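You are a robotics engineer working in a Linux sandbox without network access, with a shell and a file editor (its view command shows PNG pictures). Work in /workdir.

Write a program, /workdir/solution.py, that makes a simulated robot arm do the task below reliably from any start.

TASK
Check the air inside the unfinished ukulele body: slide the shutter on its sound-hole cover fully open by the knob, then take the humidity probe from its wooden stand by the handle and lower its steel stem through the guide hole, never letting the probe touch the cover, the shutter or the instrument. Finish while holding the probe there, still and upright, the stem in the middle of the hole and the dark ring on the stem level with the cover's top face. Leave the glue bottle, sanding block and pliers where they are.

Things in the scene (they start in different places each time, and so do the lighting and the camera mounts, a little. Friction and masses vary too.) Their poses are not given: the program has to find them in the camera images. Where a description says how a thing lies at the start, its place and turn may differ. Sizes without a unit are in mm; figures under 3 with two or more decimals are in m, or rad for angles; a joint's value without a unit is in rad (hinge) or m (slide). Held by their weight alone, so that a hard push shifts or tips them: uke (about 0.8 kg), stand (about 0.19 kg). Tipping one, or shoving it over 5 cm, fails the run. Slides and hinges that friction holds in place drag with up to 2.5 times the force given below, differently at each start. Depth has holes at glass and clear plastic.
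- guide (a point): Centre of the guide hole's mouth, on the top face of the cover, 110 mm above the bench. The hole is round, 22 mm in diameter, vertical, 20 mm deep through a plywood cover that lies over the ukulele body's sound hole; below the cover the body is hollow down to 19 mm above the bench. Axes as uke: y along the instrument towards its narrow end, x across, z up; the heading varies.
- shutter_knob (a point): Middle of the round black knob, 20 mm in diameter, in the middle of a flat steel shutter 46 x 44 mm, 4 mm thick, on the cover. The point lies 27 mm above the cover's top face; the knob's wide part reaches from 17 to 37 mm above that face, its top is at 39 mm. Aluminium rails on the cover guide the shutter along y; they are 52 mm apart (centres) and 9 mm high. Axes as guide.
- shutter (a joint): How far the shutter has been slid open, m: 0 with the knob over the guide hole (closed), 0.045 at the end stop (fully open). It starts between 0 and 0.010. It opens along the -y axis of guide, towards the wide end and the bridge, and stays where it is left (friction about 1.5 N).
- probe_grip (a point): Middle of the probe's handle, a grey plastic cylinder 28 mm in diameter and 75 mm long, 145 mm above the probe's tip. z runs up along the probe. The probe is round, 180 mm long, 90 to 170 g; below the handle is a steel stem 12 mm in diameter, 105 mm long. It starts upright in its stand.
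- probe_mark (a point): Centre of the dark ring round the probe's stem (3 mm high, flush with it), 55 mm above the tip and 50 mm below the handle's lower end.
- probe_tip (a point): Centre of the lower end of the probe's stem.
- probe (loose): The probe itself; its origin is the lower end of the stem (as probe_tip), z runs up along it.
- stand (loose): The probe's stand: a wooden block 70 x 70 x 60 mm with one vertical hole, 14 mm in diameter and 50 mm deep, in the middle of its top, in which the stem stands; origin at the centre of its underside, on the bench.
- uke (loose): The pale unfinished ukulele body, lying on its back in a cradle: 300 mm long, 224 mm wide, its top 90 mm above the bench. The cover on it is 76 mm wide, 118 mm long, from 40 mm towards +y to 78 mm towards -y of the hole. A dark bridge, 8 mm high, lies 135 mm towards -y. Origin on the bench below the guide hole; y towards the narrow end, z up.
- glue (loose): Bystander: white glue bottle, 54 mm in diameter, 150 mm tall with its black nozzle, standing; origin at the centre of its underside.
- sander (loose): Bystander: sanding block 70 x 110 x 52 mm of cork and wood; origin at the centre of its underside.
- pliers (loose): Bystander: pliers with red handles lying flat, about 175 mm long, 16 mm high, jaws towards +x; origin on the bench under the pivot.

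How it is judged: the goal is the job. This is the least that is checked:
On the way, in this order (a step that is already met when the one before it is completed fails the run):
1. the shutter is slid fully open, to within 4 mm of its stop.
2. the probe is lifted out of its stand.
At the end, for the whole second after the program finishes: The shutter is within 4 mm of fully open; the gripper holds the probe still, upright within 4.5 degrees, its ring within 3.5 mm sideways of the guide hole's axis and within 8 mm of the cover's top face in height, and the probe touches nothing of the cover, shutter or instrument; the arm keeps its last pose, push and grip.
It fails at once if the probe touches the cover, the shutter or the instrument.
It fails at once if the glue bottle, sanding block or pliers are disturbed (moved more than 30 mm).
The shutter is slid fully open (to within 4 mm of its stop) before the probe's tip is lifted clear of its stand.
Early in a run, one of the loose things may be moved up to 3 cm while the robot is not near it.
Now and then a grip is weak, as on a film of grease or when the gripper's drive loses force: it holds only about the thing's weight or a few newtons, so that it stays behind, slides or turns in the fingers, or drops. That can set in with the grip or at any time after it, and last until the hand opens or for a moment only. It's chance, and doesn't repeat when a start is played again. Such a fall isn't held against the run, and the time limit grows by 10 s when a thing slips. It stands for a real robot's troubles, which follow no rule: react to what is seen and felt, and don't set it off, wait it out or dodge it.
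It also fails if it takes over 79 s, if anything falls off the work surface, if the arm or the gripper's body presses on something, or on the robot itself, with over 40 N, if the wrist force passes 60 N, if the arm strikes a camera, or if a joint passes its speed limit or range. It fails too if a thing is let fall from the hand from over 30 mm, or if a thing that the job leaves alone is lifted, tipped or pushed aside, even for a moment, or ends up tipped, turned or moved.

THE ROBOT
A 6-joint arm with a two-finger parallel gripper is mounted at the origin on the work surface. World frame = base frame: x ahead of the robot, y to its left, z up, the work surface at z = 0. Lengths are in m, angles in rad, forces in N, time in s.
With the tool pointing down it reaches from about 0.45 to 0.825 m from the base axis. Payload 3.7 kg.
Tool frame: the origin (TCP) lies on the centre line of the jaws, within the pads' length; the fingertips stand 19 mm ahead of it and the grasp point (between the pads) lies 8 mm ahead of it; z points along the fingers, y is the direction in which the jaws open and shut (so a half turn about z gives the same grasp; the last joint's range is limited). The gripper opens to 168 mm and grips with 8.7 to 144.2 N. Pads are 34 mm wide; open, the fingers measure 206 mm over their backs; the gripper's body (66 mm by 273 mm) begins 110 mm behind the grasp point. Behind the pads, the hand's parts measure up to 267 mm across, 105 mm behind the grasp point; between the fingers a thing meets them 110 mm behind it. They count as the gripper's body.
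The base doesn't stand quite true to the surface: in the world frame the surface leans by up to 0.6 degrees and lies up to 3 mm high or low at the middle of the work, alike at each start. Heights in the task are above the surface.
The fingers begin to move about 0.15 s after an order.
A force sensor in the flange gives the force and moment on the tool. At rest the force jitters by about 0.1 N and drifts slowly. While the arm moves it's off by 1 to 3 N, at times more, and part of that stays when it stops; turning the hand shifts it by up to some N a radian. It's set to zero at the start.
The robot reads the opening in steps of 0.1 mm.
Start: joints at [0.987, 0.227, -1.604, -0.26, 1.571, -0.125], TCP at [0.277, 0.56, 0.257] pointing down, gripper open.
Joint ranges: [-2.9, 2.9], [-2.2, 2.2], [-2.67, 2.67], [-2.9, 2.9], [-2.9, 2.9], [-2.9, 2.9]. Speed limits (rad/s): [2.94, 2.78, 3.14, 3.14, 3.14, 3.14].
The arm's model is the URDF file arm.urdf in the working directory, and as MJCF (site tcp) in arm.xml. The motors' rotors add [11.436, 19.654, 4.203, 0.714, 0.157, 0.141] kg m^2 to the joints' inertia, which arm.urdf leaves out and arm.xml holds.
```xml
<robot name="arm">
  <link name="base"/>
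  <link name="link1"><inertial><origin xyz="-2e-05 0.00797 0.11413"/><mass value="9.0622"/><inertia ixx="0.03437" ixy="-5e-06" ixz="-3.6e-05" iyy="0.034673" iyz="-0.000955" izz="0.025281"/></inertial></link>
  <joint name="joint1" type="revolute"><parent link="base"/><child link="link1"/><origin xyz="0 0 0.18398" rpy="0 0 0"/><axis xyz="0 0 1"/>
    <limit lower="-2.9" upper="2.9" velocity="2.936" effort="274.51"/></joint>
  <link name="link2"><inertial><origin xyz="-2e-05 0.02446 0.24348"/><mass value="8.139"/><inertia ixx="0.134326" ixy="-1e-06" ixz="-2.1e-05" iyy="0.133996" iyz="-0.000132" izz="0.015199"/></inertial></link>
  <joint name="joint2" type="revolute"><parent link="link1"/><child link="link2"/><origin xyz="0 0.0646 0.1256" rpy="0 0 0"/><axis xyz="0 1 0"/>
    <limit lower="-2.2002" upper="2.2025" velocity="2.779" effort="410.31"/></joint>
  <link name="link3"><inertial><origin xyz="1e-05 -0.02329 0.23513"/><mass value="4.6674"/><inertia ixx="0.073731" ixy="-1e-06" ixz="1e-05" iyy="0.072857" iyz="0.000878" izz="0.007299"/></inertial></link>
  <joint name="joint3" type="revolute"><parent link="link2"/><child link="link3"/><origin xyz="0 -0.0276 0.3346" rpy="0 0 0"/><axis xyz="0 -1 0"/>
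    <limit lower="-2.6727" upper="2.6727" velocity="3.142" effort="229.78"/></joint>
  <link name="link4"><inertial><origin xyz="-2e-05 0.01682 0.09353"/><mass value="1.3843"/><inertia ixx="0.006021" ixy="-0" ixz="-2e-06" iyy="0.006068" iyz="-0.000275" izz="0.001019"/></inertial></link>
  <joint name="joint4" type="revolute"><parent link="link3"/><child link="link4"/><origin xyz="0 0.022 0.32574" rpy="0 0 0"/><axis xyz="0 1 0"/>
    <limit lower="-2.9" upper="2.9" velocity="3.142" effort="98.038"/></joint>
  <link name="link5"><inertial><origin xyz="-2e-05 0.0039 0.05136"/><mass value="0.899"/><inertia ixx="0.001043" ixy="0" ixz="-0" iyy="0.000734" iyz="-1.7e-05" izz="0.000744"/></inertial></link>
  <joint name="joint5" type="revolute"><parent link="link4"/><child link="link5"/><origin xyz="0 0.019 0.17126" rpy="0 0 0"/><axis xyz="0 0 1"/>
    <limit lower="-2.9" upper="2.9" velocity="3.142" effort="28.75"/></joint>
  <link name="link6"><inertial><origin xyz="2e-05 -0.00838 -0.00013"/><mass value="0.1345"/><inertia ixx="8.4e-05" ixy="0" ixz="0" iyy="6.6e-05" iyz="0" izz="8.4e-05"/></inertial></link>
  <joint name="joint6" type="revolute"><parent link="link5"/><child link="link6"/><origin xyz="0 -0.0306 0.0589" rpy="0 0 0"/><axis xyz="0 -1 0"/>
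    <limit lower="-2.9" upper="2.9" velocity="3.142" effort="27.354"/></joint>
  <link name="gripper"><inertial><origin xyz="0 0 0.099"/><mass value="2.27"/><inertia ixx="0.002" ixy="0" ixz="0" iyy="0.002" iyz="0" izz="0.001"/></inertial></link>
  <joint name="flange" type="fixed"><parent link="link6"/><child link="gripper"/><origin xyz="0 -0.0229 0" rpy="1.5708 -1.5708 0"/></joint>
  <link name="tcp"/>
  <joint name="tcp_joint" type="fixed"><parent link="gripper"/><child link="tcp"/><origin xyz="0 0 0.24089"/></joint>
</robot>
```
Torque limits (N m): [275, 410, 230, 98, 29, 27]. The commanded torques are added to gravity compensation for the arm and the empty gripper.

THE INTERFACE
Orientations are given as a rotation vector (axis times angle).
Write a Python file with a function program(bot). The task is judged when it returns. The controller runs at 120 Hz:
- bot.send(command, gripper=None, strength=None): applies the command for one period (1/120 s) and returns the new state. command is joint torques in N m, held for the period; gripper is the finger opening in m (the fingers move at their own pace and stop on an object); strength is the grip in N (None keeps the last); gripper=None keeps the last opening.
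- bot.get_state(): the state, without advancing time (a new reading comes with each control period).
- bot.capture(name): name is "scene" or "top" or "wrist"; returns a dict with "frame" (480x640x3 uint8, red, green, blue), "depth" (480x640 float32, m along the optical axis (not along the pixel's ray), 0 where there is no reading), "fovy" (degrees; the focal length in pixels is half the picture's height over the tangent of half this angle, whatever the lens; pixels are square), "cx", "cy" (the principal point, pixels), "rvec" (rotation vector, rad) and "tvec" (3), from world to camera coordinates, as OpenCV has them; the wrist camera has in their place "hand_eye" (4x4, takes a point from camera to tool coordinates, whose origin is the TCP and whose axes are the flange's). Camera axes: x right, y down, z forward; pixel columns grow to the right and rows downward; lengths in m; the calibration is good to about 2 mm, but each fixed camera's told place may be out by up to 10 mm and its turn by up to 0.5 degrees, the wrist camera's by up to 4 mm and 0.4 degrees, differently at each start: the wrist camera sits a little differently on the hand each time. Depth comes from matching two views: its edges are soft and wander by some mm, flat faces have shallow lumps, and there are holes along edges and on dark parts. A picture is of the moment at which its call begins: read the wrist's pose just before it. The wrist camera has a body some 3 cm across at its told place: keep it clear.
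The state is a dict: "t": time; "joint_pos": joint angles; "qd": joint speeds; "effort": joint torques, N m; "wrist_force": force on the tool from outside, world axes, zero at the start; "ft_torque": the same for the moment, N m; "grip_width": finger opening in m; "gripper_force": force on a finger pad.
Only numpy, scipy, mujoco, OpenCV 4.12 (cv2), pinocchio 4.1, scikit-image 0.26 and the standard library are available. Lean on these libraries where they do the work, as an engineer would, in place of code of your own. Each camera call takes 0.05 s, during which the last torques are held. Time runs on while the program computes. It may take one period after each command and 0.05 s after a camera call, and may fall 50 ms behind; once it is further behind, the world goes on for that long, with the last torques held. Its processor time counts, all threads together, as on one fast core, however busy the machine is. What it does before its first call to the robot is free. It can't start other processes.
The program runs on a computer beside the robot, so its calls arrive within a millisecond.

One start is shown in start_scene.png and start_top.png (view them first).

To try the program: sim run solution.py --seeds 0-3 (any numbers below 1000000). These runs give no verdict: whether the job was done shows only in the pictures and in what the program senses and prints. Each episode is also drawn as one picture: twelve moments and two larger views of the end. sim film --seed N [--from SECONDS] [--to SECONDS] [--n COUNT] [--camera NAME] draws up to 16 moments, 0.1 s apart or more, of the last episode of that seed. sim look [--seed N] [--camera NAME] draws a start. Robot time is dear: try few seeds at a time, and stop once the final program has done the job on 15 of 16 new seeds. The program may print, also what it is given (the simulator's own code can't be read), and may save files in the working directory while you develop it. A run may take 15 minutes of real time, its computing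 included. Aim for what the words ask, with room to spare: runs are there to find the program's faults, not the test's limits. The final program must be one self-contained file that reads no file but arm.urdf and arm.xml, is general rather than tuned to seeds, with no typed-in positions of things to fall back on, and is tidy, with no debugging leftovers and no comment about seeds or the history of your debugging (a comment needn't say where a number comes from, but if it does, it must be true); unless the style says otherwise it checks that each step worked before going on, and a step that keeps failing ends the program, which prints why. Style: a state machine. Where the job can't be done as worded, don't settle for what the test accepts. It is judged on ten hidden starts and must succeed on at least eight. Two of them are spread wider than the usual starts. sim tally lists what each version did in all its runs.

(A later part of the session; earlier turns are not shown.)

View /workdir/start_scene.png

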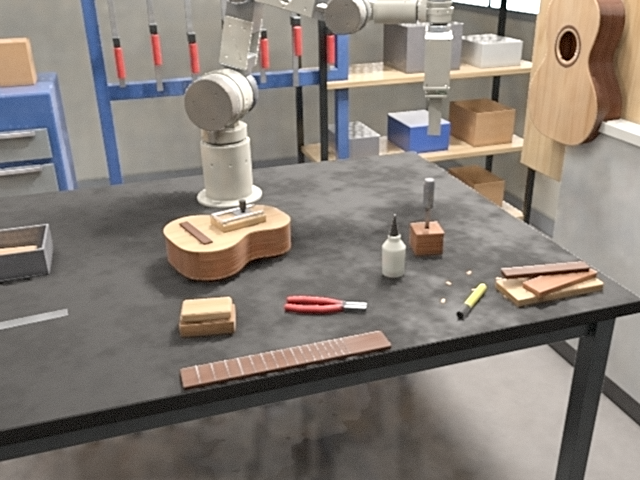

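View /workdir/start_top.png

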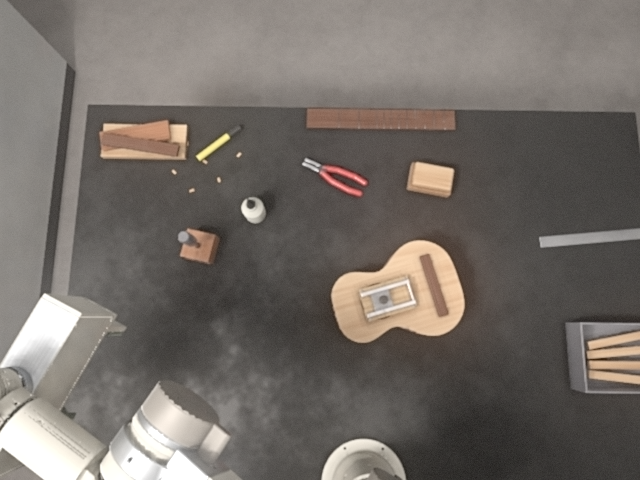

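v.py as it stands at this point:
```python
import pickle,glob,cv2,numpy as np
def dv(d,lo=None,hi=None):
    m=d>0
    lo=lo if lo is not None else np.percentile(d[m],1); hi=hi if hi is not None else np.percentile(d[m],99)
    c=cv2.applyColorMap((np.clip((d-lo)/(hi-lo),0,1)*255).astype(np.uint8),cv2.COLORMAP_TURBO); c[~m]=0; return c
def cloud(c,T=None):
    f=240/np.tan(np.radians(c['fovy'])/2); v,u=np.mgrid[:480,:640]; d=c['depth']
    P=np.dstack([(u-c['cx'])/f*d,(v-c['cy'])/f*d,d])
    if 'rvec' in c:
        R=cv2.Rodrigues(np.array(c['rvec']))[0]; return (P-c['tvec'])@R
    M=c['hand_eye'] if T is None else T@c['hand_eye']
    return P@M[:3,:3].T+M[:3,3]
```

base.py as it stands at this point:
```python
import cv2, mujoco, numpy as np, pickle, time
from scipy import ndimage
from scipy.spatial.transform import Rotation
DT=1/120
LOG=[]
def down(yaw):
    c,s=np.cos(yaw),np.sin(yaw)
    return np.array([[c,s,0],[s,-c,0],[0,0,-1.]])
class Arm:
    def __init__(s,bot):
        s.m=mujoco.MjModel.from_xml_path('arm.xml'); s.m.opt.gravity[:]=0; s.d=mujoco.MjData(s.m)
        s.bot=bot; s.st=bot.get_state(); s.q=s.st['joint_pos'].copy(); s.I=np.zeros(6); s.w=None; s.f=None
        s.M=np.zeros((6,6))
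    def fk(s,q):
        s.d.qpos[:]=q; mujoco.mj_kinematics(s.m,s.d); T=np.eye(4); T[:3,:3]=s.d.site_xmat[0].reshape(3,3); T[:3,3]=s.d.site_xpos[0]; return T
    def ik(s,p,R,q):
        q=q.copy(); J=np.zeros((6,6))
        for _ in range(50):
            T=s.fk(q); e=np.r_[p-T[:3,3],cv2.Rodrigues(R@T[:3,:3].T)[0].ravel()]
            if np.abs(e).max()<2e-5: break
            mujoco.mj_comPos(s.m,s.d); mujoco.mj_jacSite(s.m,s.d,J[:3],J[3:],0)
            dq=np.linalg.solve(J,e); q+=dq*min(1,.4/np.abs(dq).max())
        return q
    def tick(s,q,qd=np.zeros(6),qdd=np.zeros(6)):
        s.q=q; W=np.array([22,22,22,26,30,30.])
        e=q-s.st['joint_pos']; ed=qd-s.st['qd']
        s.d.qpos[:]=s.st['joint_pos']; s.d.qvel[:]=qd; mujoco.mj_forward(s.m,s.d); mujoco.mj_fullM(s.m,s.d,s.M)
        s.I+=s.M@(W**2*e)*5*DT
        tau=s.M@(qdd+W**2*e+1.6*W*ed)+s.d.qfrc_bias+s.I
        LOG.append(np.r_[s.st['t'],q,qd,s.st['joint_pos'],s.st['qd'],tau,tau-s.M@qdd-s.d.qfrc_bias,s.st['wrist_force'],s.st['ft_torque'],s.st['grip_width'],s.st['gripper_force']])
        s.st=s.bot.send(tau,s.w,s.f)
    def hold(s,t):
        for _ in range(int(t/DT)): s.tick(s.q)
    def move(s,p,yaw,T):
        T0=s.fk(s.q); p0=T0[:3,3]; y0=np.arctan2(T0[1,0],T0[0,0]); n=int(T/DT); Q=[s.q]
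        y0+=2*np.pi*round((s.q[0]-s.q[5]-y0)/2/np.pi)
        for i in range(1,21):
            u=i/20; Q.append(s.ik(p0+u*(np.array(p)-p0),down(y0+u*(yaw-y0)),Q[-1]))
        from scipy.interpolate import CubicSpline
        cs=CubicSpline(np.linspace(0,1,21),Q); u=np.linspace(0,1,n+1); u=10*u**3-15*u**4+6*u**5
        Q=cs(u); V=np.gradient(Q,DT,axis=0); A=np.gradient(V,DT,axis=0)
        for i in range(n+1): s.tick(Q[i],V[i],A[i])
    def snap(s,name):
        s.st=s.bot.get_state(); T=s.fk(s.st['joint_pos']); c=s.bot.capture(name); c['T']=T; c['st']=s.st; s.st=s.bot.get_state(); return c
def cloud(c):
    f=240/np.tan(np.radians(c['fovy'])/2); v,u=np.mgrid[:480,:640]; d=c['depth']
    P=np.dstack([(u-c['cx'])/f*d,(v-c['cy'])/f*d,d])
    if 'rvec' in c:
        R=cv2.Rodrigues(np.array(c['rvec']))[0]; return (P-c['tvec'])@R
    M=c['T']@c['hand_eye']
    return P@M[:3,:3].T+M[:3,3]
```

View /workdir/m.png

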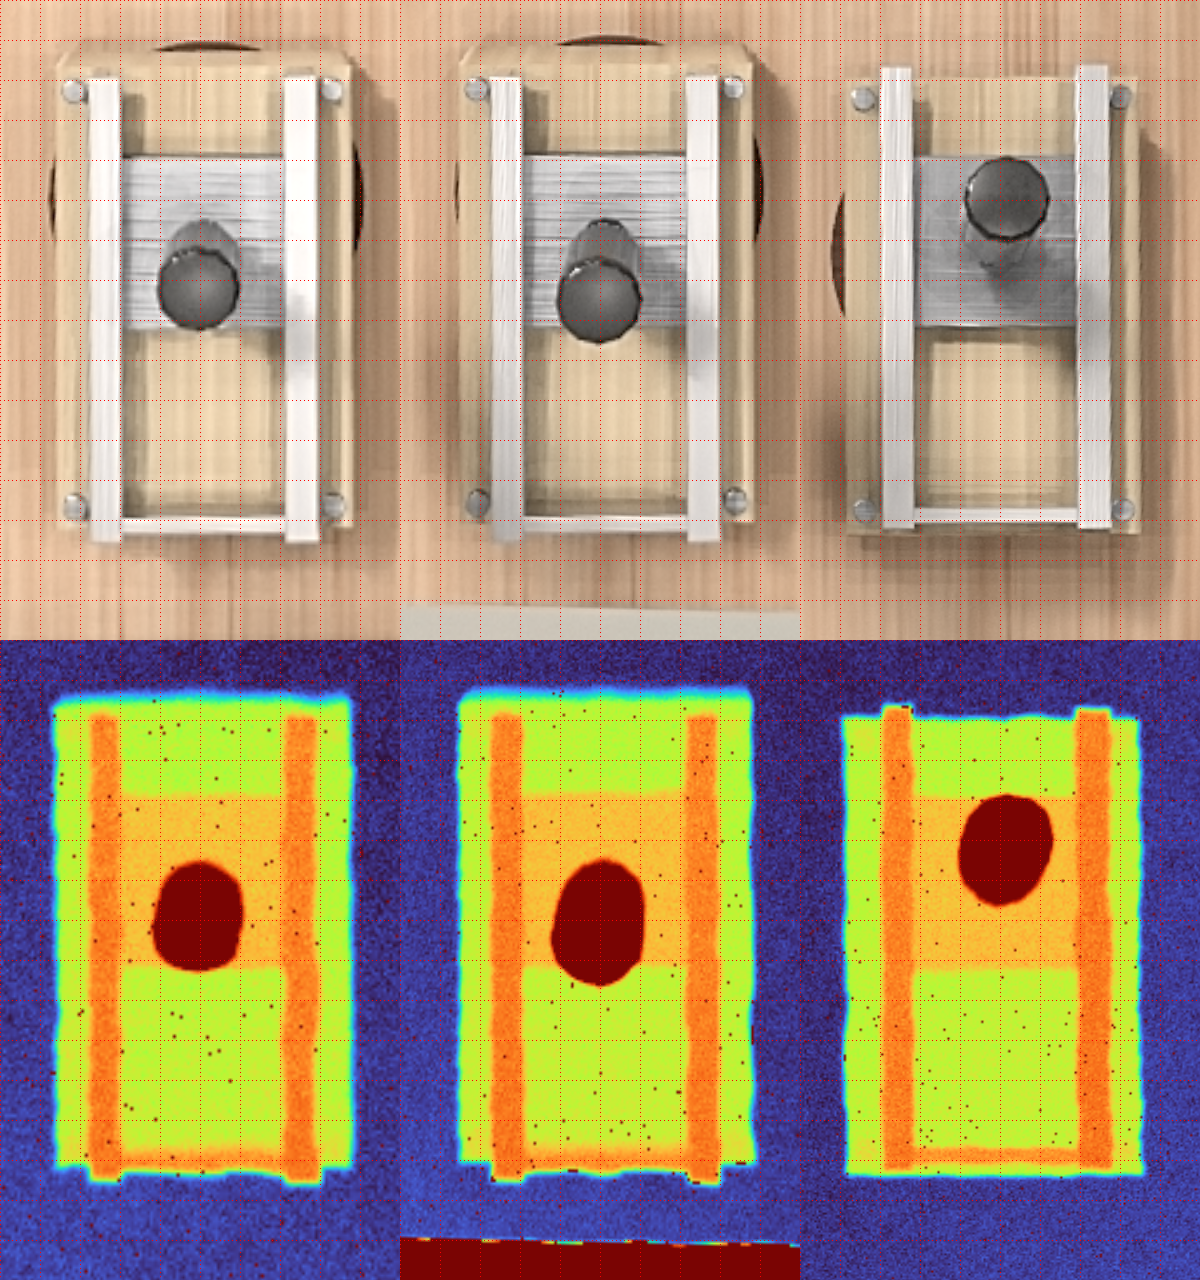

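```bash
cd /workdir; python - <<'E'
s=open('base.py').read()
s=s.replace("+s.d.qfrc_bias+s.I\n","+s.d.qfrc_bias+s.I+np.array([3.1,5.3,3.5,1.15,.3,.27])*np.tanh(qd/.01)+np.array([2,3,2,.6,.15,.14])*qd\n")
s=s.replace("s.I+=s.M@(W**2*e)*5*DT","s.I+=s.M@(W**2*e)*4*DT")
open('base.py','w').write(s)
E
cat > cov.py <<'E'
from scipy.optimize import least_squares
from scipy.special import expit
import scipy.interpolate
def fit_cover(c,xy,h):
    P=cloud(c)[::2,::2][c['depth'][::2,::2]>0]
    P=P[(np.hypot(*(P[:,:2]-xy).T)<.13)&(P[:,2]>.075)&(P[:,2]<.16)]
    z0=np.median(P[P[:,2]<.1,2])
    def loc(w,P):
        d=P[:,:2]-w[:2];return d@[np.sin(w[2]),-np.cos(w[2])],d@[np.cos(w[2]),np.sin(w[2])]
    w=np.r_[xy,h,z0]
    for soft in(.004,.0007):
        x,y=loc(w,P);m=(abs(x)<.038+5*soft+.004)&(abs(y+.019)<.059+5*soft+.004)&(P[:,2]<z0+.033)&((abs(x)>.017)|(y>.03)|(y<-.076));Q=P[m]
        def res(w):
            x,y=loc(w,Q);b=lambda u,r:expit((r-abs(u))/soft)
            return w[3]+b(y+.019,.059)*(.02*b(x,.038)+.009*b(abs(x)-.0245,.004))-Q[:,2]
        r=least_squares(res,w,loss='soft_l1',f_scale=.002,x_scale=[1,1,20,1],max_nfev=12);w=r.x
    x,y=loc(w,P);k=P[(abs(x)<.02)&(abs(y+.02)<.045)&(P[:,2]>w[3]+.055)]
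    return w,np.median(abs(r.fun)),k.mean(0)
E
cat base.py cov.py > t3.py; cat >> t3.py <<'E'
o=pickle.load(open('d/g1.pkl','rb'))
for n in('k0','k1','k2'):
    t=time.time();print(fit_cover(o[n],np.array([.535,-.175]),1.2),time.time()-t)
E
python t3.py
cat base.py cov.py > g2.py; cat >> g2.py <<'E'
def program(bot):
    a=Arm(bot); out={}
    c=out['top']=a.snap('top'); out['scene']=a.snap('scene'); P=cloud(c); ok=(c['depth']>0)&(P[...,0]>.3)&(P[...,0]<.9)&(abs(P[...,1])<.48)
    z=P[...,2]-np.median(P[ok][:,2])
    def big(m):
        l,n=ndimage.label(m); return l==1+np.argmax(np.bincount(l.ravel())[1:])
    u=big(ok&(z>.07)&(z<.17)); cov=P[big(u&(z>.102))]; k=P[big(u&(z>.135))].mean(0); pr=P[big(ok&(z>.175)&(z<.21))].mean(0)
    y=np.linalg.svd(cov[:,:2]-cov[:,:2].mean(0),full_matrices=False)[2][0]; y*=np.sign(y@(k-P[u].mean(0))[:2]); y=np.r_[y,0]
    h=np.arctan2(y[1],y[0]); print(k,h,pr)
    a.w=.168
    def S(n): a.hold(.3); out[n]=a.snap('wrist'); return out[n]
    a.move([k[0],k[1],.26],h,2.5); a.move([k[0],k[1],.21],h,.7); w0,_,k0=fit_cover(S('k0'),k[:2],h)
    a.move([k[0],k[1],.21],h-np.pi,2.5); w1,_,k1=fit_cover(S('k1'),k[:2],h)
    print(w0,w1,k0,k1); w=(w0+w1)/2; k=(k0+k1)/2; h=w[2]; y=np.array([np.cos(h),np.sin(h),0]); op=(w[:2]-k[:2])@y[:2]; print('open',op)
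    a.w=.05; yaw=h-np.pi/2; zk=w[3]+.02+.016+.019
    a.move([k[0],k[1],.19],yaw,1.5); p=np.r_[k[:2],zk]; a.move(p,yaw,.8); S('k2'); a.w=0;a.f=20;a.hold(.8);S('k3'); print('slide',a.st['t'])
    p=p-y*(.047-op); a.move(p,yaw,2.5); S('k4'); a.w=.05;a.hold(.6); a.move(p+[0,0,.04],yaw,.7)
    a.move([w[0],w[1],.21],yaw,.7); w2,_,k2=fit_cover(S('h0'),w[:2],h); print(w2,k2)
    a.move([w[0],w[1],.21],h,1.5); w2,_,k2=fit_cover(S('h1'),w[:2],h); print(w2,k2)
    a.move([w[0],w[1],.26],h,.6)
    a.move([pr[0],pr[1],.25],h,1.8); c=S('p0'); P=cloud(c); m=(np.hypot(*(P[...,:2]-pr[:2]).transpose(2,0,1))<.05)&(P[...,2]>.17)&(P[...,2]<.21); Q=P[m]; zt=np.percentile(Q[:,2],80); Q=Q[Q[:,2]>zt-.004]; pr=Q.mean(0)+np.r_[(w-w0)[:2],0]; print(pr,zt)
    a.move([pr[0],pr[1],.23],h,.6); a.move([pr[0],pr[1],zt-.048],h,1.2); S('p1'); a.w=0;a.f=40;a.hold(.8);S('p2'); print('lift',a.st['t'])
    a.move([pr[0],pr[1],zt-.048+.07],h,1.2); S('p3'); a.move([pr[0],pr[1],.33],h,1); S('p4')
    a.move([w[0],w[1],.33],h,1.8); S('i0'); a.move([w[0],w[1],.27],h,1); S('i1'); a.move([w[0],w[1],.25],h,.6); S('i2'); a.move([w[0],w[1],zt-.048+.045],h,1.5); S('i3')
    out['log']=np.array(LOG); pickle.dump(out,open('d/g2.pkl','wb'))
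E
sim run g2.py --seeds 1
python -c "
from v import *
o=pickle.load(open('d/g2.pkl','rb'))
r=[cv2.resize(o[n]['frame'][130:430,150:450,::-1],None,fx=1.6,fy=1.6) for n in 'k3 k4 h0 h1 p1 p2 p3 p4 i0 i1 i2 i3'.split()]
cv2.imwrite('m.png',np.vstack([np.hstack(r[i:i+4]) for i in (0,4,8)]))
np.set_printoptions(precision=2,suppress=True,linewidth=200)
L=o['log']
for l in L[(L[:,0]>o['k2']['st']['t'])&(L[:,0]<o['k4']['st']['t']+1)|(L[:,0]>o['p1']['st']['t'])][::14]: print('%.2f'%l[0],(l[1:7]-l[13:19])*1e3,l[37:40],l[40:43],l[43]*1e3,l[44])
"
```

View /workdir/m.png

```text
(array([ 0.53117824, -0.18334089,  1.22943991,  0.09209863]), np.float64(0.0009455042679655523), array([ 0.53086993, -0.1853871 ,  0.14904451])) 0.3744804859161377
(array([ 0.53166209, -0.18345809,  1.23323137,  0.09215432]), np.float64(0.0009341474869955652), array([ 0.5313369 , -0.18527631,  0.14900773])) 0.07704830169677734
(array([ 0.53125133, -0.17963306,  1.23370824,  0.09230382]), np.float64(0.0010306068330630802), array([ 0.52909378, -0.18381571,  0.14927654])) 0.0785515308380127
seed 1: ran (34.55 s, 0.49 s of it while the program computed)
  peaks (forces smoothed over 0.04 s; joint_speed as a share of its limit): {'wrist_N': 47.21, 'joint_speed': 0.75}
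  printed:
    [ 0.52785315 -0.06666088  0.13881883] 1.8297013366168136 [0.61195788 0.14863906 0.18175788]
    [ 0.55480413 -0.08645767  1.84278679  0.09038725] [ 0.55911075 -0.08219688  1.83867114  0.09034095] [ 0.55655296 -0.09135217  0.14727751] [ 0.56053996 -0.09048064  0.14742609]
    open 0.006774271076077799
    slide 10.5083
    [ 0.55525622 -0.08301409  1.84031466  0.09024661] [ 0.57110218 -0.12598447  0.14781572]
    [ 0.55530546 -0.08762983  1.82907568  0.0903211 ] [ 0.56741754 -0.12864441  0.14775626]
    [0.62161711 0.1392112  0.18826748] 0.18871017995157155
    lift 23.8167
seed 1 drawn, picture: /workdir/pics/film_4_1.png
1 run
9.36 [-0.    0.1  -0.16 -0.19 -0.   -0.32] [-4.29 -0.93  0.02] [-0.02  0.03 -0.01] 50.04 0.0
9.47 [ 0.    0.11 -0.16 -0.19 -0.   -0.32] [-4.18 -0.87  0.52] [-0.01  0.02 -0.02] 50.04 0.0
9.59 [ 0.    0.1  -0.16 -0.19 -0.01 -0.32] [-4.18 -0.89  0.13] [-0.02  0.01 -0.03] 42.6 0.0
9.71 [ 0.02  0.11 -0.16 -0.19 -0.   -0.32] [-4.18 -0.81  0.09] [-0.02  0.02 -0.02] 25.44 0.0
9.82 [ 0.05  0.1  -0.17 -0.18  0.14 -0.32] [-3.63 -1.31  0.07] [-0.17 -0.24 -0.02] 19.560000000000002 19.99277561903
9.94 [ 0.05  0.1  -0.17 -0.17  0.14 -0.32] [-3.55 -1.1   0.16] [-0.18 -0.25 -0.02] 19.560000000000002 19.99272733926773
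10.06 [ 0.05  0.09 -0.17 -0.17  0.14 -0.07] [-3.55 -1.26  0.51] [-0.17 -0.25 -0.01] 19.560000000000002 19.992782771587372
10.18 [ 0.05  0.07 -0.18 -0.17  0.14  0.03] [-3.57 -1.17  1.42] [-0.16 -0.22 -0.01] 19.560000000000002 19.992407262325287
10.29 [ 0.06  0.06 -0.18 -0.16  0.14  0.03] [-3.2  -1.23  1.45] [-0.16 -0.22 -0.03] 19.560000000000002 19.99320387840271
10.41 [ 0.05  0.06 -0.18 -0.16  0.14  0.03] [-3.5  -0.95  1.78] [-0.16 -0.22 -0.02] 19.560000000000002 19.992865025997162
10.57 [ 0.04  0.04 -0.18 -0.15  0.14  0.02] [-3.78 -1.33  2.58] [-0.14 -0.19 -0.03] 19.560000000000002 19.99305635690689
10.69 [-0.09  0.04 -0.01  0.04  0.07  0.29] [-4.85  0.59  6.  ] [ 0.39  0.19 -0.02] 19.560000000000002 19.989455938339233
10.81 [-0.05  0.13  0.43  0.54 -0.57  0.81] [-7.23  1.55 10.52] [ 0.63  0.79 -0.03] 19.560000000000002 19.989079535007477
10.93 [ 0.12 -0.04  0.31  0.78 -0.53  1.02] [-8.19  1.27  9.7 ] [ 0.54  1.17 -0.02] 19.560000000000002 19.98834103345871
11.04 [ 0.22 -0.18  0.31  1.16 -0.49  0.88] [-10.21   0.84   9.38] [ 0.41  1.64 -0.02] 19.560000000000002 19.98872548341751
11.16 [ 0.2  -0.18  0.27  1.12 -0.49  0.61] [-10.24   0.93   9.5 ] [ 0.38  1.74 -0.03] 19.560000000000002 19.988469779491425
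11.28 [ 0.13 -0.11  0.08  0.57 -0.5   0.37] [-10.14   1.27   9.87] [ 0.43  1.59 -0.02] 19.560000000000002 19.988535046577454
11.39 [ 0.05 -0.05 -0.06  0.22 -0.49  0.23] [-9.41  1.18  9.97] [ 0.42  1.62 -0.01] 19.560000000000002 19.989148378372192
11.51 [ 0.02  0.01 -0.09  0.08 -0.48  0.15] [-9.57  0.89 10.16] [ 0.43  1.62 -0.01] 19.560000000000002 19.988880157470703
11.62 [ 0.    0.01 -0.11  0.11 -0.24  0.07] [-10.     0.91  10.49] [ 0.45  1.57 -0.02] 19.560000000000002 19.988405406475067
11.74 [ 0.    0.02 -0.12  0.12 -0.1   0.04] [-9.33  1.12 11.25] [ 0.45  1.58 -0.02] 19.560000000000002 19.988509118556976
11.86 [ 0.02  0.04 -0.13  0.14  0.01  0.04] [-10.02   1.03  11.84] [ 0.44  1.57 -0.02] 19.560000000000002 19.988073706626892
11.97 [ 0.02  0.05 -0.12  0.2   0.11  0.03] [-10.02   0.54  12.45] [ 0.43  1.61 -0.02] 19.560000000000002 19.987943172454834
12.09 [ 0.    0.05 -0.13  0.25  0.25 -0.  ] [-9.71  0.91 12.79] [ 0.41  1.65 -0.02] 19.560000000000002 19.987481832504272
12.21 [ 0.01  0.04 -0.13  0.32  0.36 -0.  ] [-10.37   1.34  13.72] [ 0.39  1.71 -0.01] 19.560000000000002 19.9873486161232
12.32 [ 0.01  0.05 -0.12  0.37  0.42 -0.01] [-10.08   0.75  13.95] [ 0.37  1.76 -0.02] 19.560000000000002 19.98773753643036
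12.44 [-0.01  0.05 -0.07  0.47  0.45 -0.02] [-10.76   0.55  15.36] [ 0.36  1.85 -0.02] 19.560000000000002 19.987142980098724
12.56 [-0.15  0.17  0.03  0.05 -0.71 -0.1 ] [-16.84   7.08  22.85] [2.08 3.59 0.  ] 19.560000000000002 19.986470192670822
12.68 [-0.44  0.54  0.11 -1.03 -2.76 -0.26] [-24.11  11.9   31.3 ] [3.34 5.57 0.03] 19.560000000000002 19.987155944108963
12.79 [-0.45  0.62  0.2  -1.1  -3.8  -0.38] [-21.11  11.89  29.56] [3.38 4.58 0.06] 19.560000000000002 19.979902356863022
12.91 [-0.46  0.53  0.22 -1.01 -4.19 -0.67] [-21.91  13.63  32.33] [3.92 4.85 0.08] 19.560000000000002 19.979036897420883
13.03 [-0.41  0.5   0.23 -0.98 -4.25 -0.7 ] [-22.25  15.11  34.54] [4.3  4.9  0.07] 19.560000000000002 19.980357438325882
13.14 [-0.33  0.37  0.1  -1.   -4.31 -0.7 ] [-23.28  16.89  36.09] [4.88 5.24 0.08] 19.560000000000002 19.984772354364395
13.26 [-0.25  0.25  0.   -1.   -4.44 -0.27] [-24.01  18.58  36.91] [5.31 5.41 0.09] 19.560000000000002 19.983091056346893
13.43 [-0.21  0.14 -0.03 -0.89 -4.48 -0.02] [-24.46  19.69  37.32] [5.68 5.65 0.11] 19.560000000000002 19.984347224235535
13.54 [ 0.1  -0.33  0.07 -0.02 -2.7   0.  ] [-2.92  3.55  0.69] [ 0.91 -0.29 -0.03] 20.64 1.2693265825510025
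13.66 [ 0.72 -1.24  0.06 -0.01 11.82  0.01] [-4.26 -1.   -0.28] [-0.07  0.06 -0.01] 35.160000000000004 0.0
13.78 [ 0.71 -1.22  0.05  0.   10.64  0.01] [-3.62 -0.46 -0.31] [-0.01  0.01 -0.01] 48.239999999999995 0.0
13.89 [ 0.72 -1.11  0.05  0.    6.05  0.01] [-3.97 -0.79 -0.5 ] [ 0.01 -0.01 -0.01] 49.800000000000004 0.0
14.01 [ 0.64 -0.64  0.17  0.23  3.15  0.01] [-3.93 -0.84 -0.94] [ 0.    0.02 -0.02] 50.04 0.0
14.12 [0.37 0.05 0.45 1.21 1.71 0.01] [-3.88 -0.56 -1.17] [-0.01  0.02 -0.02] 50.04 0.0
14.24 [0.17 0.2  0.15 0.65 0.92 0.01] [-4.18 -0.71 -0.2 ] [-0.01  0.02 -0.01] 50.04 0.0
22.71 [ 0.02  0.1  -0.2  -0.25  0.09  0.01] [2.22 3.32 0.39] [ 0.02 -0.01 -0.03] 50.04 0.0
22.82 [ 0.02  0.1  -0.2  -0.24  0.09  0.01] [2.31 3.22 0.36] [ 0.03 -0.02 -0.03] 49.800000000000004 0.0
22.94 [ 0.02  0.1  -0.21 -0.24  0.09  0.01] [2.34 3.61 0.35] [ 0.02 -0.02 -0.03] 36.839999999999996 0.0
23.06 [ 0.02  0.09 -0.2  -0.25  0.1   0.01] [ 2.04  3.6  -0.05] [ 0.04 -0.03 -0.04] 27.240000000000002 39.97313618659973
23.18 [ 0.02  0.09 -0.2  -0.25  0.1   0.01] [ 2.19  3.53 -0.03] [ 0.03 -0.03 -0.03] 27.240000000000002 39.97223138809204
23.29 [ 0.02  0.07 -0.21 -0.24  0.1   0.01] [2.4  3.38 0.81] [ 0.02 -0.03 -0.04] 27.240000000000002 39.972896575927734
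23.41 [ 0.02  0.06 -0.21 -0.24  0.1   0.01] [2.03 3.3  1.07] [ 0.03 -0.04 -0.03] 27.240000000000002 39.972331523895264
23.52 [ 0.02  0.05 -0.21 -0.24  0.1   0.  ] [2.04 3.46 1.63] [ 0.02 -0.02 -0.04] 27.240000000000002 39.97284114360809
23.64 [ 0.02  0.04 -0.21 -0.24  0.1   0.01] [2.   3.36 1.74] [ 0.02 -0.02 -0.03] 27.240000000000002 39.972052574157715
23.76 [ 0.02  0.03 -0.22 -0.23  0.1   0.01] [2.12 3.57 2.04] [ 0.03 -0.01 -0.04] 27.240000000000002 39.97215270996094
23.93 [ 0.02 -0.42  0.33  0.71  0.1   0.01] [ 2.3   3.42 -1.12] [ 0.03 -0.03 -0.04] 27.240000000000002 39.97329890727997
24.04 [ 0.02 -0.39  1.25  0.82  0.1   0.  ] [ 2.22  3.59 -2.38] [ 0.    0.02 -0.04] 27.240000000000002 39.97292518615723
24.16 [ 0.02 -0.17  0.77  0.41  0.1   0.01] [ 1.65  3.32 -1.52] [ 0.02 -0.01 -0.04] 27.240000000000002 39.97343122959137
24.27 [ 0.02 -0.07  0.36  0.21  0.1   0.01] [ 2.69  3.14 -1.17] [ 0.   -0.   -0.03] 27.240000000000002 39.9731183052063
24.39 [ 0.02 -0.03  0.18  0.09  0.1   0.  ] [ 1.69  2.81 -2.15] [-0.    0.   -0.04] 27.240000000000002 39.97340440750122
24.51 [ 0.02 -0.01  0.07  0.08  0.1   0.01] [ 3.03  3.36 -1.75] [ 0.01 -0.   -0.03] 27.240000000000002 39.972792863845825
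24.62 [ 0.02 -0.01  0.03  0.05  0.1   0.01] [ 1.78  3.77 -1.85] [-0.   -0.   -0.03] 27.240000000000002 39.973302483558655
24.74 [ 0.02 -0.01  0.03  0.04  0.1   0.01] [ 2.75  3.51 -1.24] [-0.   -0.   -0.03] 27.240000000000002 39.9739408493042
24.86 [ 0.02 -0.03  0.03  0.04  0.1   0.01] [ 2.4   2.78 -0.56] [-0.   -0.   -0.03] 27.240000000000002 39.97346520423889
24.98 [ 0.02 -0.1   0.14  0.2   0.1   0.01] [ 2.26  3.5  -1.63] [ 0.01 -0.01 -0.03] 27.240000000000002 39.97392296791077
25.09 [ 0.02 -0.15  0.19  0.28  0.1   0.01] [ 2.85  3.12 -1.4 ] [ 0.01 -0.   -0.04] 27.240000000000002 39.973976612091064
25.21 [ 0.02 -0.15  0.2   0.28  0.1   0.01] [ 2.39  3.4  -1.4 ] [ 0.01 -0.01 -0.04] 27.240000000000002 39.9735152721405
25.38 [ 0.02 -0.15  0.2   0.28  0.1   0.01] [ 2.11  3.38 -1.95] [ 0.01 -0.   -0.04] 27.240000000000002 39.97414827346802
25.49 [ 0.02  0.04  0.05 -0.13  0.1   0.01] [ 2.28  3.18 -3.53] [ 0.   -0.   -0.04] 27.240000000000002 39.97316658496857
25.61 [ 0.02  0.25 -0.32 -0.47  0.1   0.01] [ 2.35  3.45 -3.13] [ 0.01 -0.01 -0.05] 27.240000000000002 39.97362971305847
25.73 [ 0.02  0.19 -0.23 -0.33  0.1   0.01] [ 2.31  2.34 -3.26] [ 0.01  0.01 -0.04] 27.240000000000002 39.97320592403412
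25.84 [ 0.02  0.11 -0.13 -0.19  0.1   0.01] [ 3.02  3.42 -1.88] [ 0.01 -0.01 -0.03] 27.240000000000002 39.97352957725525
25.96 [ 0.02  0.04 -0.1  -0.05  0.1   0.01] [ 2.39  3.   -0.23] [ 0.01 -0.01 -0.04] 27.240000000000002 39.97367799282074
26.07 [ 0.02 -0.02 -0.05  0.01  0.1   0.01] [3.18 3.23 0.17] [ 0.01  0.01 -0.03] 27.240000000000002 39.973905086517334
26.19 [ 0.02 -0.02  0.02  0.08  0.1   0.01] [ 2.18  3.31 -0.08] [ 0.   -0.01 -0.03] 27.240000000000002 39.9737423658371
26.31 [ 0.02 -0.2   0.03  0.15  0.1   0.01] [ 2.66  2.97 -0.81] [ 0.01 -0.01 -0.06] 27.240000000000002 39.97297525405884
26.43 [ 0.02 -0.26  0.11  0.23  0.1   0.01] [ 2.24  3.15 -1.46] [ 0.    0.   -0.04] 27.240000000000002 39.97303068637848
26.54 [ 0.02 -0.26  0.11  0.22  0.1   0.01] [ 2.39  3.42 -1.92] [ 0.   -0.02 -0.03] 27.240000000000002 39.97339189052582
26.66 [ 0.02 -0.15  0.11  0.22  0.1   0.01] [ 2.63  3.   -1.75] [ 0.02 -0.   -0.03] 27.240000000000002 39.97350096702576
26.82 [-0.11 -0.01 -0.25  0.13  0.08  0.54] [ 2.22  3.86 -1.34] [ 0.08 -0.01 -0.04] 27.240000000000002 39.97335970401764
26.94 [ 0.09  0.34 -0.16 -0.66  0.08  1.64] [ 1.86  4.63 -1.72] [ 0.11 -0.02 -0.03] 27.240000000000002 39.9734365940094
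27.06 [ 0.11  0.26 -0.   -0.3   0.08  0.97] [ 2.46  5.41 -1.02] [ 0.14 -0.04 -0.03] 27.240000000000002 39.97341871261597
27.18 [ 0.06  0.13  0.03 -0.05  0.08  0.53] [ 2.67  5.04 -1.24] [ 0.14 -0.04 -0.04] 27.240000000000002 39.973992705345154
27.29 [ 0.04  0.08  0.   -0.02  0.08  0.33] [ 2.21  4.81 -1.34] [ 0.12 -0.03 -0.03] 27.240000000000002 39.97318983078003
27.41 [0.01 0.03 0.   0.   0.09 0.19] [ 2.34  4.5  -0.71] [ 0.08 -0.02 -0.03] 27.240000000000002 39.97367441654205
27.52 [ 0.02  0.02 -0.01 -0.01  0.09  0.11] [ 2.22  3.25 -0.91] [ 0.06 -0.02 -0.03] 27.240000000000002 39.97339904308319
27.64 [ 0.01 -0.01  0.   -0.04  0.1   0.07] [ 3.13  3.63 -2.35] [ 0.01 -0.   -0.03] 27.240000000000002 39.973193407058716
27.76 [-0.01  0.02 -0.02 -0.16  0.11  0.03] [ 1.75  2.76 -1.28] [-0.02  0.01 -0.04] 27.240000000000002 39.973400831222534
27.88 [ 0.    0.01 -0.05 -0.45  0.12  0.  ] [ 1.41  2.81 -2.23] [-0.08  0.04 -0.04] 27.240000000000002 39.97313618659973
27.99 [ 0.01  0.02 -0.09 -0.8   0.12 -0.  ] [ 2.31  2.96 -1.38] [-0.11  0.03 -0.04] 27.240000000000002 39.97347593307495
28.11 [-0.02  0.02 -0.11 -0.87  0.12 -0.03] [ 2.36  3.06 -0.9 ] [-0.11  0.03 -0.03] 27.240000000000002 39.97329533100128
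28.23 [-0.01  0.01 -0.09 -0.66  0.13 -0.03] [ 2.49  2.54 -0.96] [-0.12  0.03 -0.03] 27.240000000000002 39.97307896614075
28.34 [-0.    0.01 -0.1  -0.47  0.12 -0.04] [ 2.56  2.61 -1.32] [-0.09  0.03 -0.05] 27.240000000000002 39.973576068878174
28.46 [-0.03 -0.14 -0.42 -0.39  0.11 -0.08] [ 2.04  2.94 -1.06] [-0.03 -0.   -0.04] 27.240000000000002 39.97366905212402
28.57 [-0.11 -0.21 -0.48 -0.39  0.1  -0.29] [ 2.34  3.29 -1.04] [ 0.01 -0.   -0.03] 27.240000000000002 39.97385859489441
28.69 [-0.11 -0.21 -0.48 -0.24  0.1  -0.29] [ 2.07  3.25 -1.19] [ 0.01 -0.01 -0.05] 27.240000000000002 39.97359037399292
28.81 [-0.11 -0.21 -0.48 -0.08  0.1  -0.29] [ 2.28  3.   -1.25] [ 0.01 -0.   -0.03] 27.240000000000002 39.973774552345276
28.98 [-0.11 -0.15 -0.09  0.8   0.1  -0.29] [ 2.39  3.5  -0.18] [ 0.01  0.   -0.03] 27.240000000000002 39.97350633144379
29.09 [-0.11  0.35  1.01  1.75  0.1  -0.29] [ 2.34  3.39 -0.54] [ 0.02  0.01 -0.03] 27.240000000000002 39.97388005256653
29.21 [-0.11  0.29  0.73  1.05  0.1  -0.29] [ 1.79  3.63 -0.69] [ 0.02  0.   -0.04] 27.240000000000002 39.973434805870056
29.32 [-0.11  0.09  0.37  0.56  0.1  -0.29] [ 1.27  2.17 -1.16] [ 0.01  0.01 -0.04] 27.240000000000002 39.97350454330444
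29.44 [-0.11  0.02  0.18  0.28  0.1  -0.29] [ 2.01  3.69 -1.44] [ 0.02 -0.01 -0.04] 27.240000000000002 39.97404992580414
29.56 [-0.09 -0.    0.06  0.1   0.1  -0.29] [ 3.2   3.69 -1.71] [ 0.04 -0.   -0.04] 27.240000000000002 39.97361719608307
29.68 [-0.05  0.01  0.    0.03  0.1  -0.29] [ 2.6   3.59 -2.27] [ 0.03 -0.   -0.04] 27.240000000000002 39.973939061164856
29.79 [-0.02  0.04 -0.01 -0.01  0.1  -0.29] [ 1.98  3.5  -1.81] [ 0.01 -0.01 -0.03] 27.240000000000002 39.97395157814026
29.91 [-0.01  0.15 -0.12 -0.19  0.1  -0.29] [ 2.27  3.27 -1.06] [ 0.03 -0.   -0.04] 27.240000000000002 39.97419834136963
30.02 [-0.01  0.15 -0.12 -0.19  0.1  -0.29] [ 1.88  2.96 -1.07] [ 0.01 -0.01 -0.03] 27.240000000000002 39.9738210439682
30.14 [-0.    0.16 -0.12 -0.19  0.1  -0.29] [ 1.76  3.19 -1.13] [ 0.02  0.   -0.03] 27.240000000000002 39.973960518836975
30.31 [-0.    0.19 -0.29 -0.39  0.1  -0.29] [1.65 3.21 0.02] [ 0.03 -0.   -0.03] 27.240000000000002 39.97316837310791
30.43 [-0.01 -0.19  0.18  0.36  0.1  -0.29] [ 3.32  3.07 -0.56] [ 0.03 -0.01 -0.05] 27.240000000000002 39.97372627258301
30.54 [-0.   -0.25  0.27  0.33  0.1  -0.07] [ 2.11  2.89 -1.04] [ 0.02  0.   -0.03] 27.240000000000002 39.97398376464844
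30.66 [-0.   -0.15  0.14  0.16  0.1   0.11] [ 2.19  3.43 -1.55] [ 0.04  0.   -0.04] 27.240000000000002 39.97345805168152
30.77 [-0.   -0.03  0.02  0.01  0.1   0.11] [ 1.53  3.49 -1.6 ] [ 0.01  0.   -0.04] 27.240000000000002 39.973703026771545
30.89 [-0.    0.08 -0.11 -0.15  0.1   0.11] [ 2.28  3.57 -0.55] [ 0.02 -0.01 -0.04] 27.240000000000002 39.97375667095184
31.01 [-0.01  0.08 -0.11 -0.15  0.1   0.11] [ 2.27  3.28 -0.63] [ 0.01 -0.01 -0.04] 27.240000000000002 39.97379422187805
31.12 [-0.    0.08 -0.11 -0.15  0.1   0.11] [ 2.33  3.34 -0.85] [ 0.02 -0.01 -0.04] 27.240000000000002 39.973681569099426
31.29 [-0.01  0.15 -0.31 -0.44  0.1   0.11] [ 2.28  3.09 -0.25] [ 0.01 -0.01 -0.04] 27.240000000000002 39.973604679107666
31.41 [-0.    0.01  0.09  0.23  0.1   0.11] [ 2.42  2.92 -0.14] [ 0.03 -0.   -0.04] 27.240000000000002 39.9736350774765
31.52 [-0.   -0.17  0.26  0.35  0.1   0.11] [ 2.15  3.66 -0.94] [ 0.02  0.01 -0.03] 27.240000000000002 39.974305629730225
31.64 [ 0.   -0.14  0.14  0.21  0.1   0.11] [ 2.5   3.43 -0.89] [ 0.01 -0.   -0.03] 27.240000000000002 39.97411072254181
31.76 [ 0.01 -0.06  0.07  0.11 -0.03  0.11] [ 2.44  3.69 -0.43] [ 0.03  0.01 -0.03] 27.240000000000002 39.97354567050934
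31.88 [ 0.01 -0.05  0.04  0.06 -0.06  0.11] [ 1.84  3.55 -0.65] [ 0.02  0.   -0.03] 27.240000000000002 39.97327387332916
31.99 [ 0.01 -0.01  0.02  0.02 -0.07  0.11] [ 1.77  3.08 -1.16] [ 0.01 -0.01 -0.04] 27.240000000000002 39.97385501861572
32.11 [ 0.02 -0.01  0.   -0.   -0.06  0.11] [ 2.11  3.28 -1.4 ] [ 0.01 -0.   -0.04] 27.240000000000002 39.97373878955841
32.23 [ 0.01 -0.01  0.   -0.   -0.06  0.11] [ 1.74  2.8  -1.31] [ 0.02 -0.   -0.03] 27.240000000000002 39.97402310371399
32.34 [ 0.02 -0.01 -0.01 -0.02 -0.06  0.11] [ 1.95  3.73 -1.33] [ 0.02 -0.   -0.04] 27.240000000000002 39.97379958629608
32.46 [ 0.02  0.01  0.01 -0.03 -0.06  0.11] [ 1.62  3.71 -0.99] [ 0.02  0.   -0.04] 27.240000000000002 39.97383892536163
32.58 [ 0.02  0.02 -0.01 -0.03 -0.06  0.11] [ 2.28  3.22 -1.32] [ 0.03 -0.   -0.02] 27.240000000000002 39.973472356796265
32.69 [ 0.01  0.18 -0.29 -0.39 -0.06  0.11] [ 1.6   2.83 -1.01] [ 0.02  0.   -0.04] 27.240000000000002 39.97363328933716
32.81 [ 0.01  0.18 -0.29 -0.39 -0.07  0.12] [ 2.04  3.4  -0.82] [ 0.03 -0.   -0.02] 27.240000000000002 39.97343838214874
32.92 [ 0.01  0.18 -0.29 -0.39 -0.06  0.11] [ 2.12  3.   -0.5 ] [ 0.02 -0.01 -0.03] 27.240000000000002 39.97424840927124
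```

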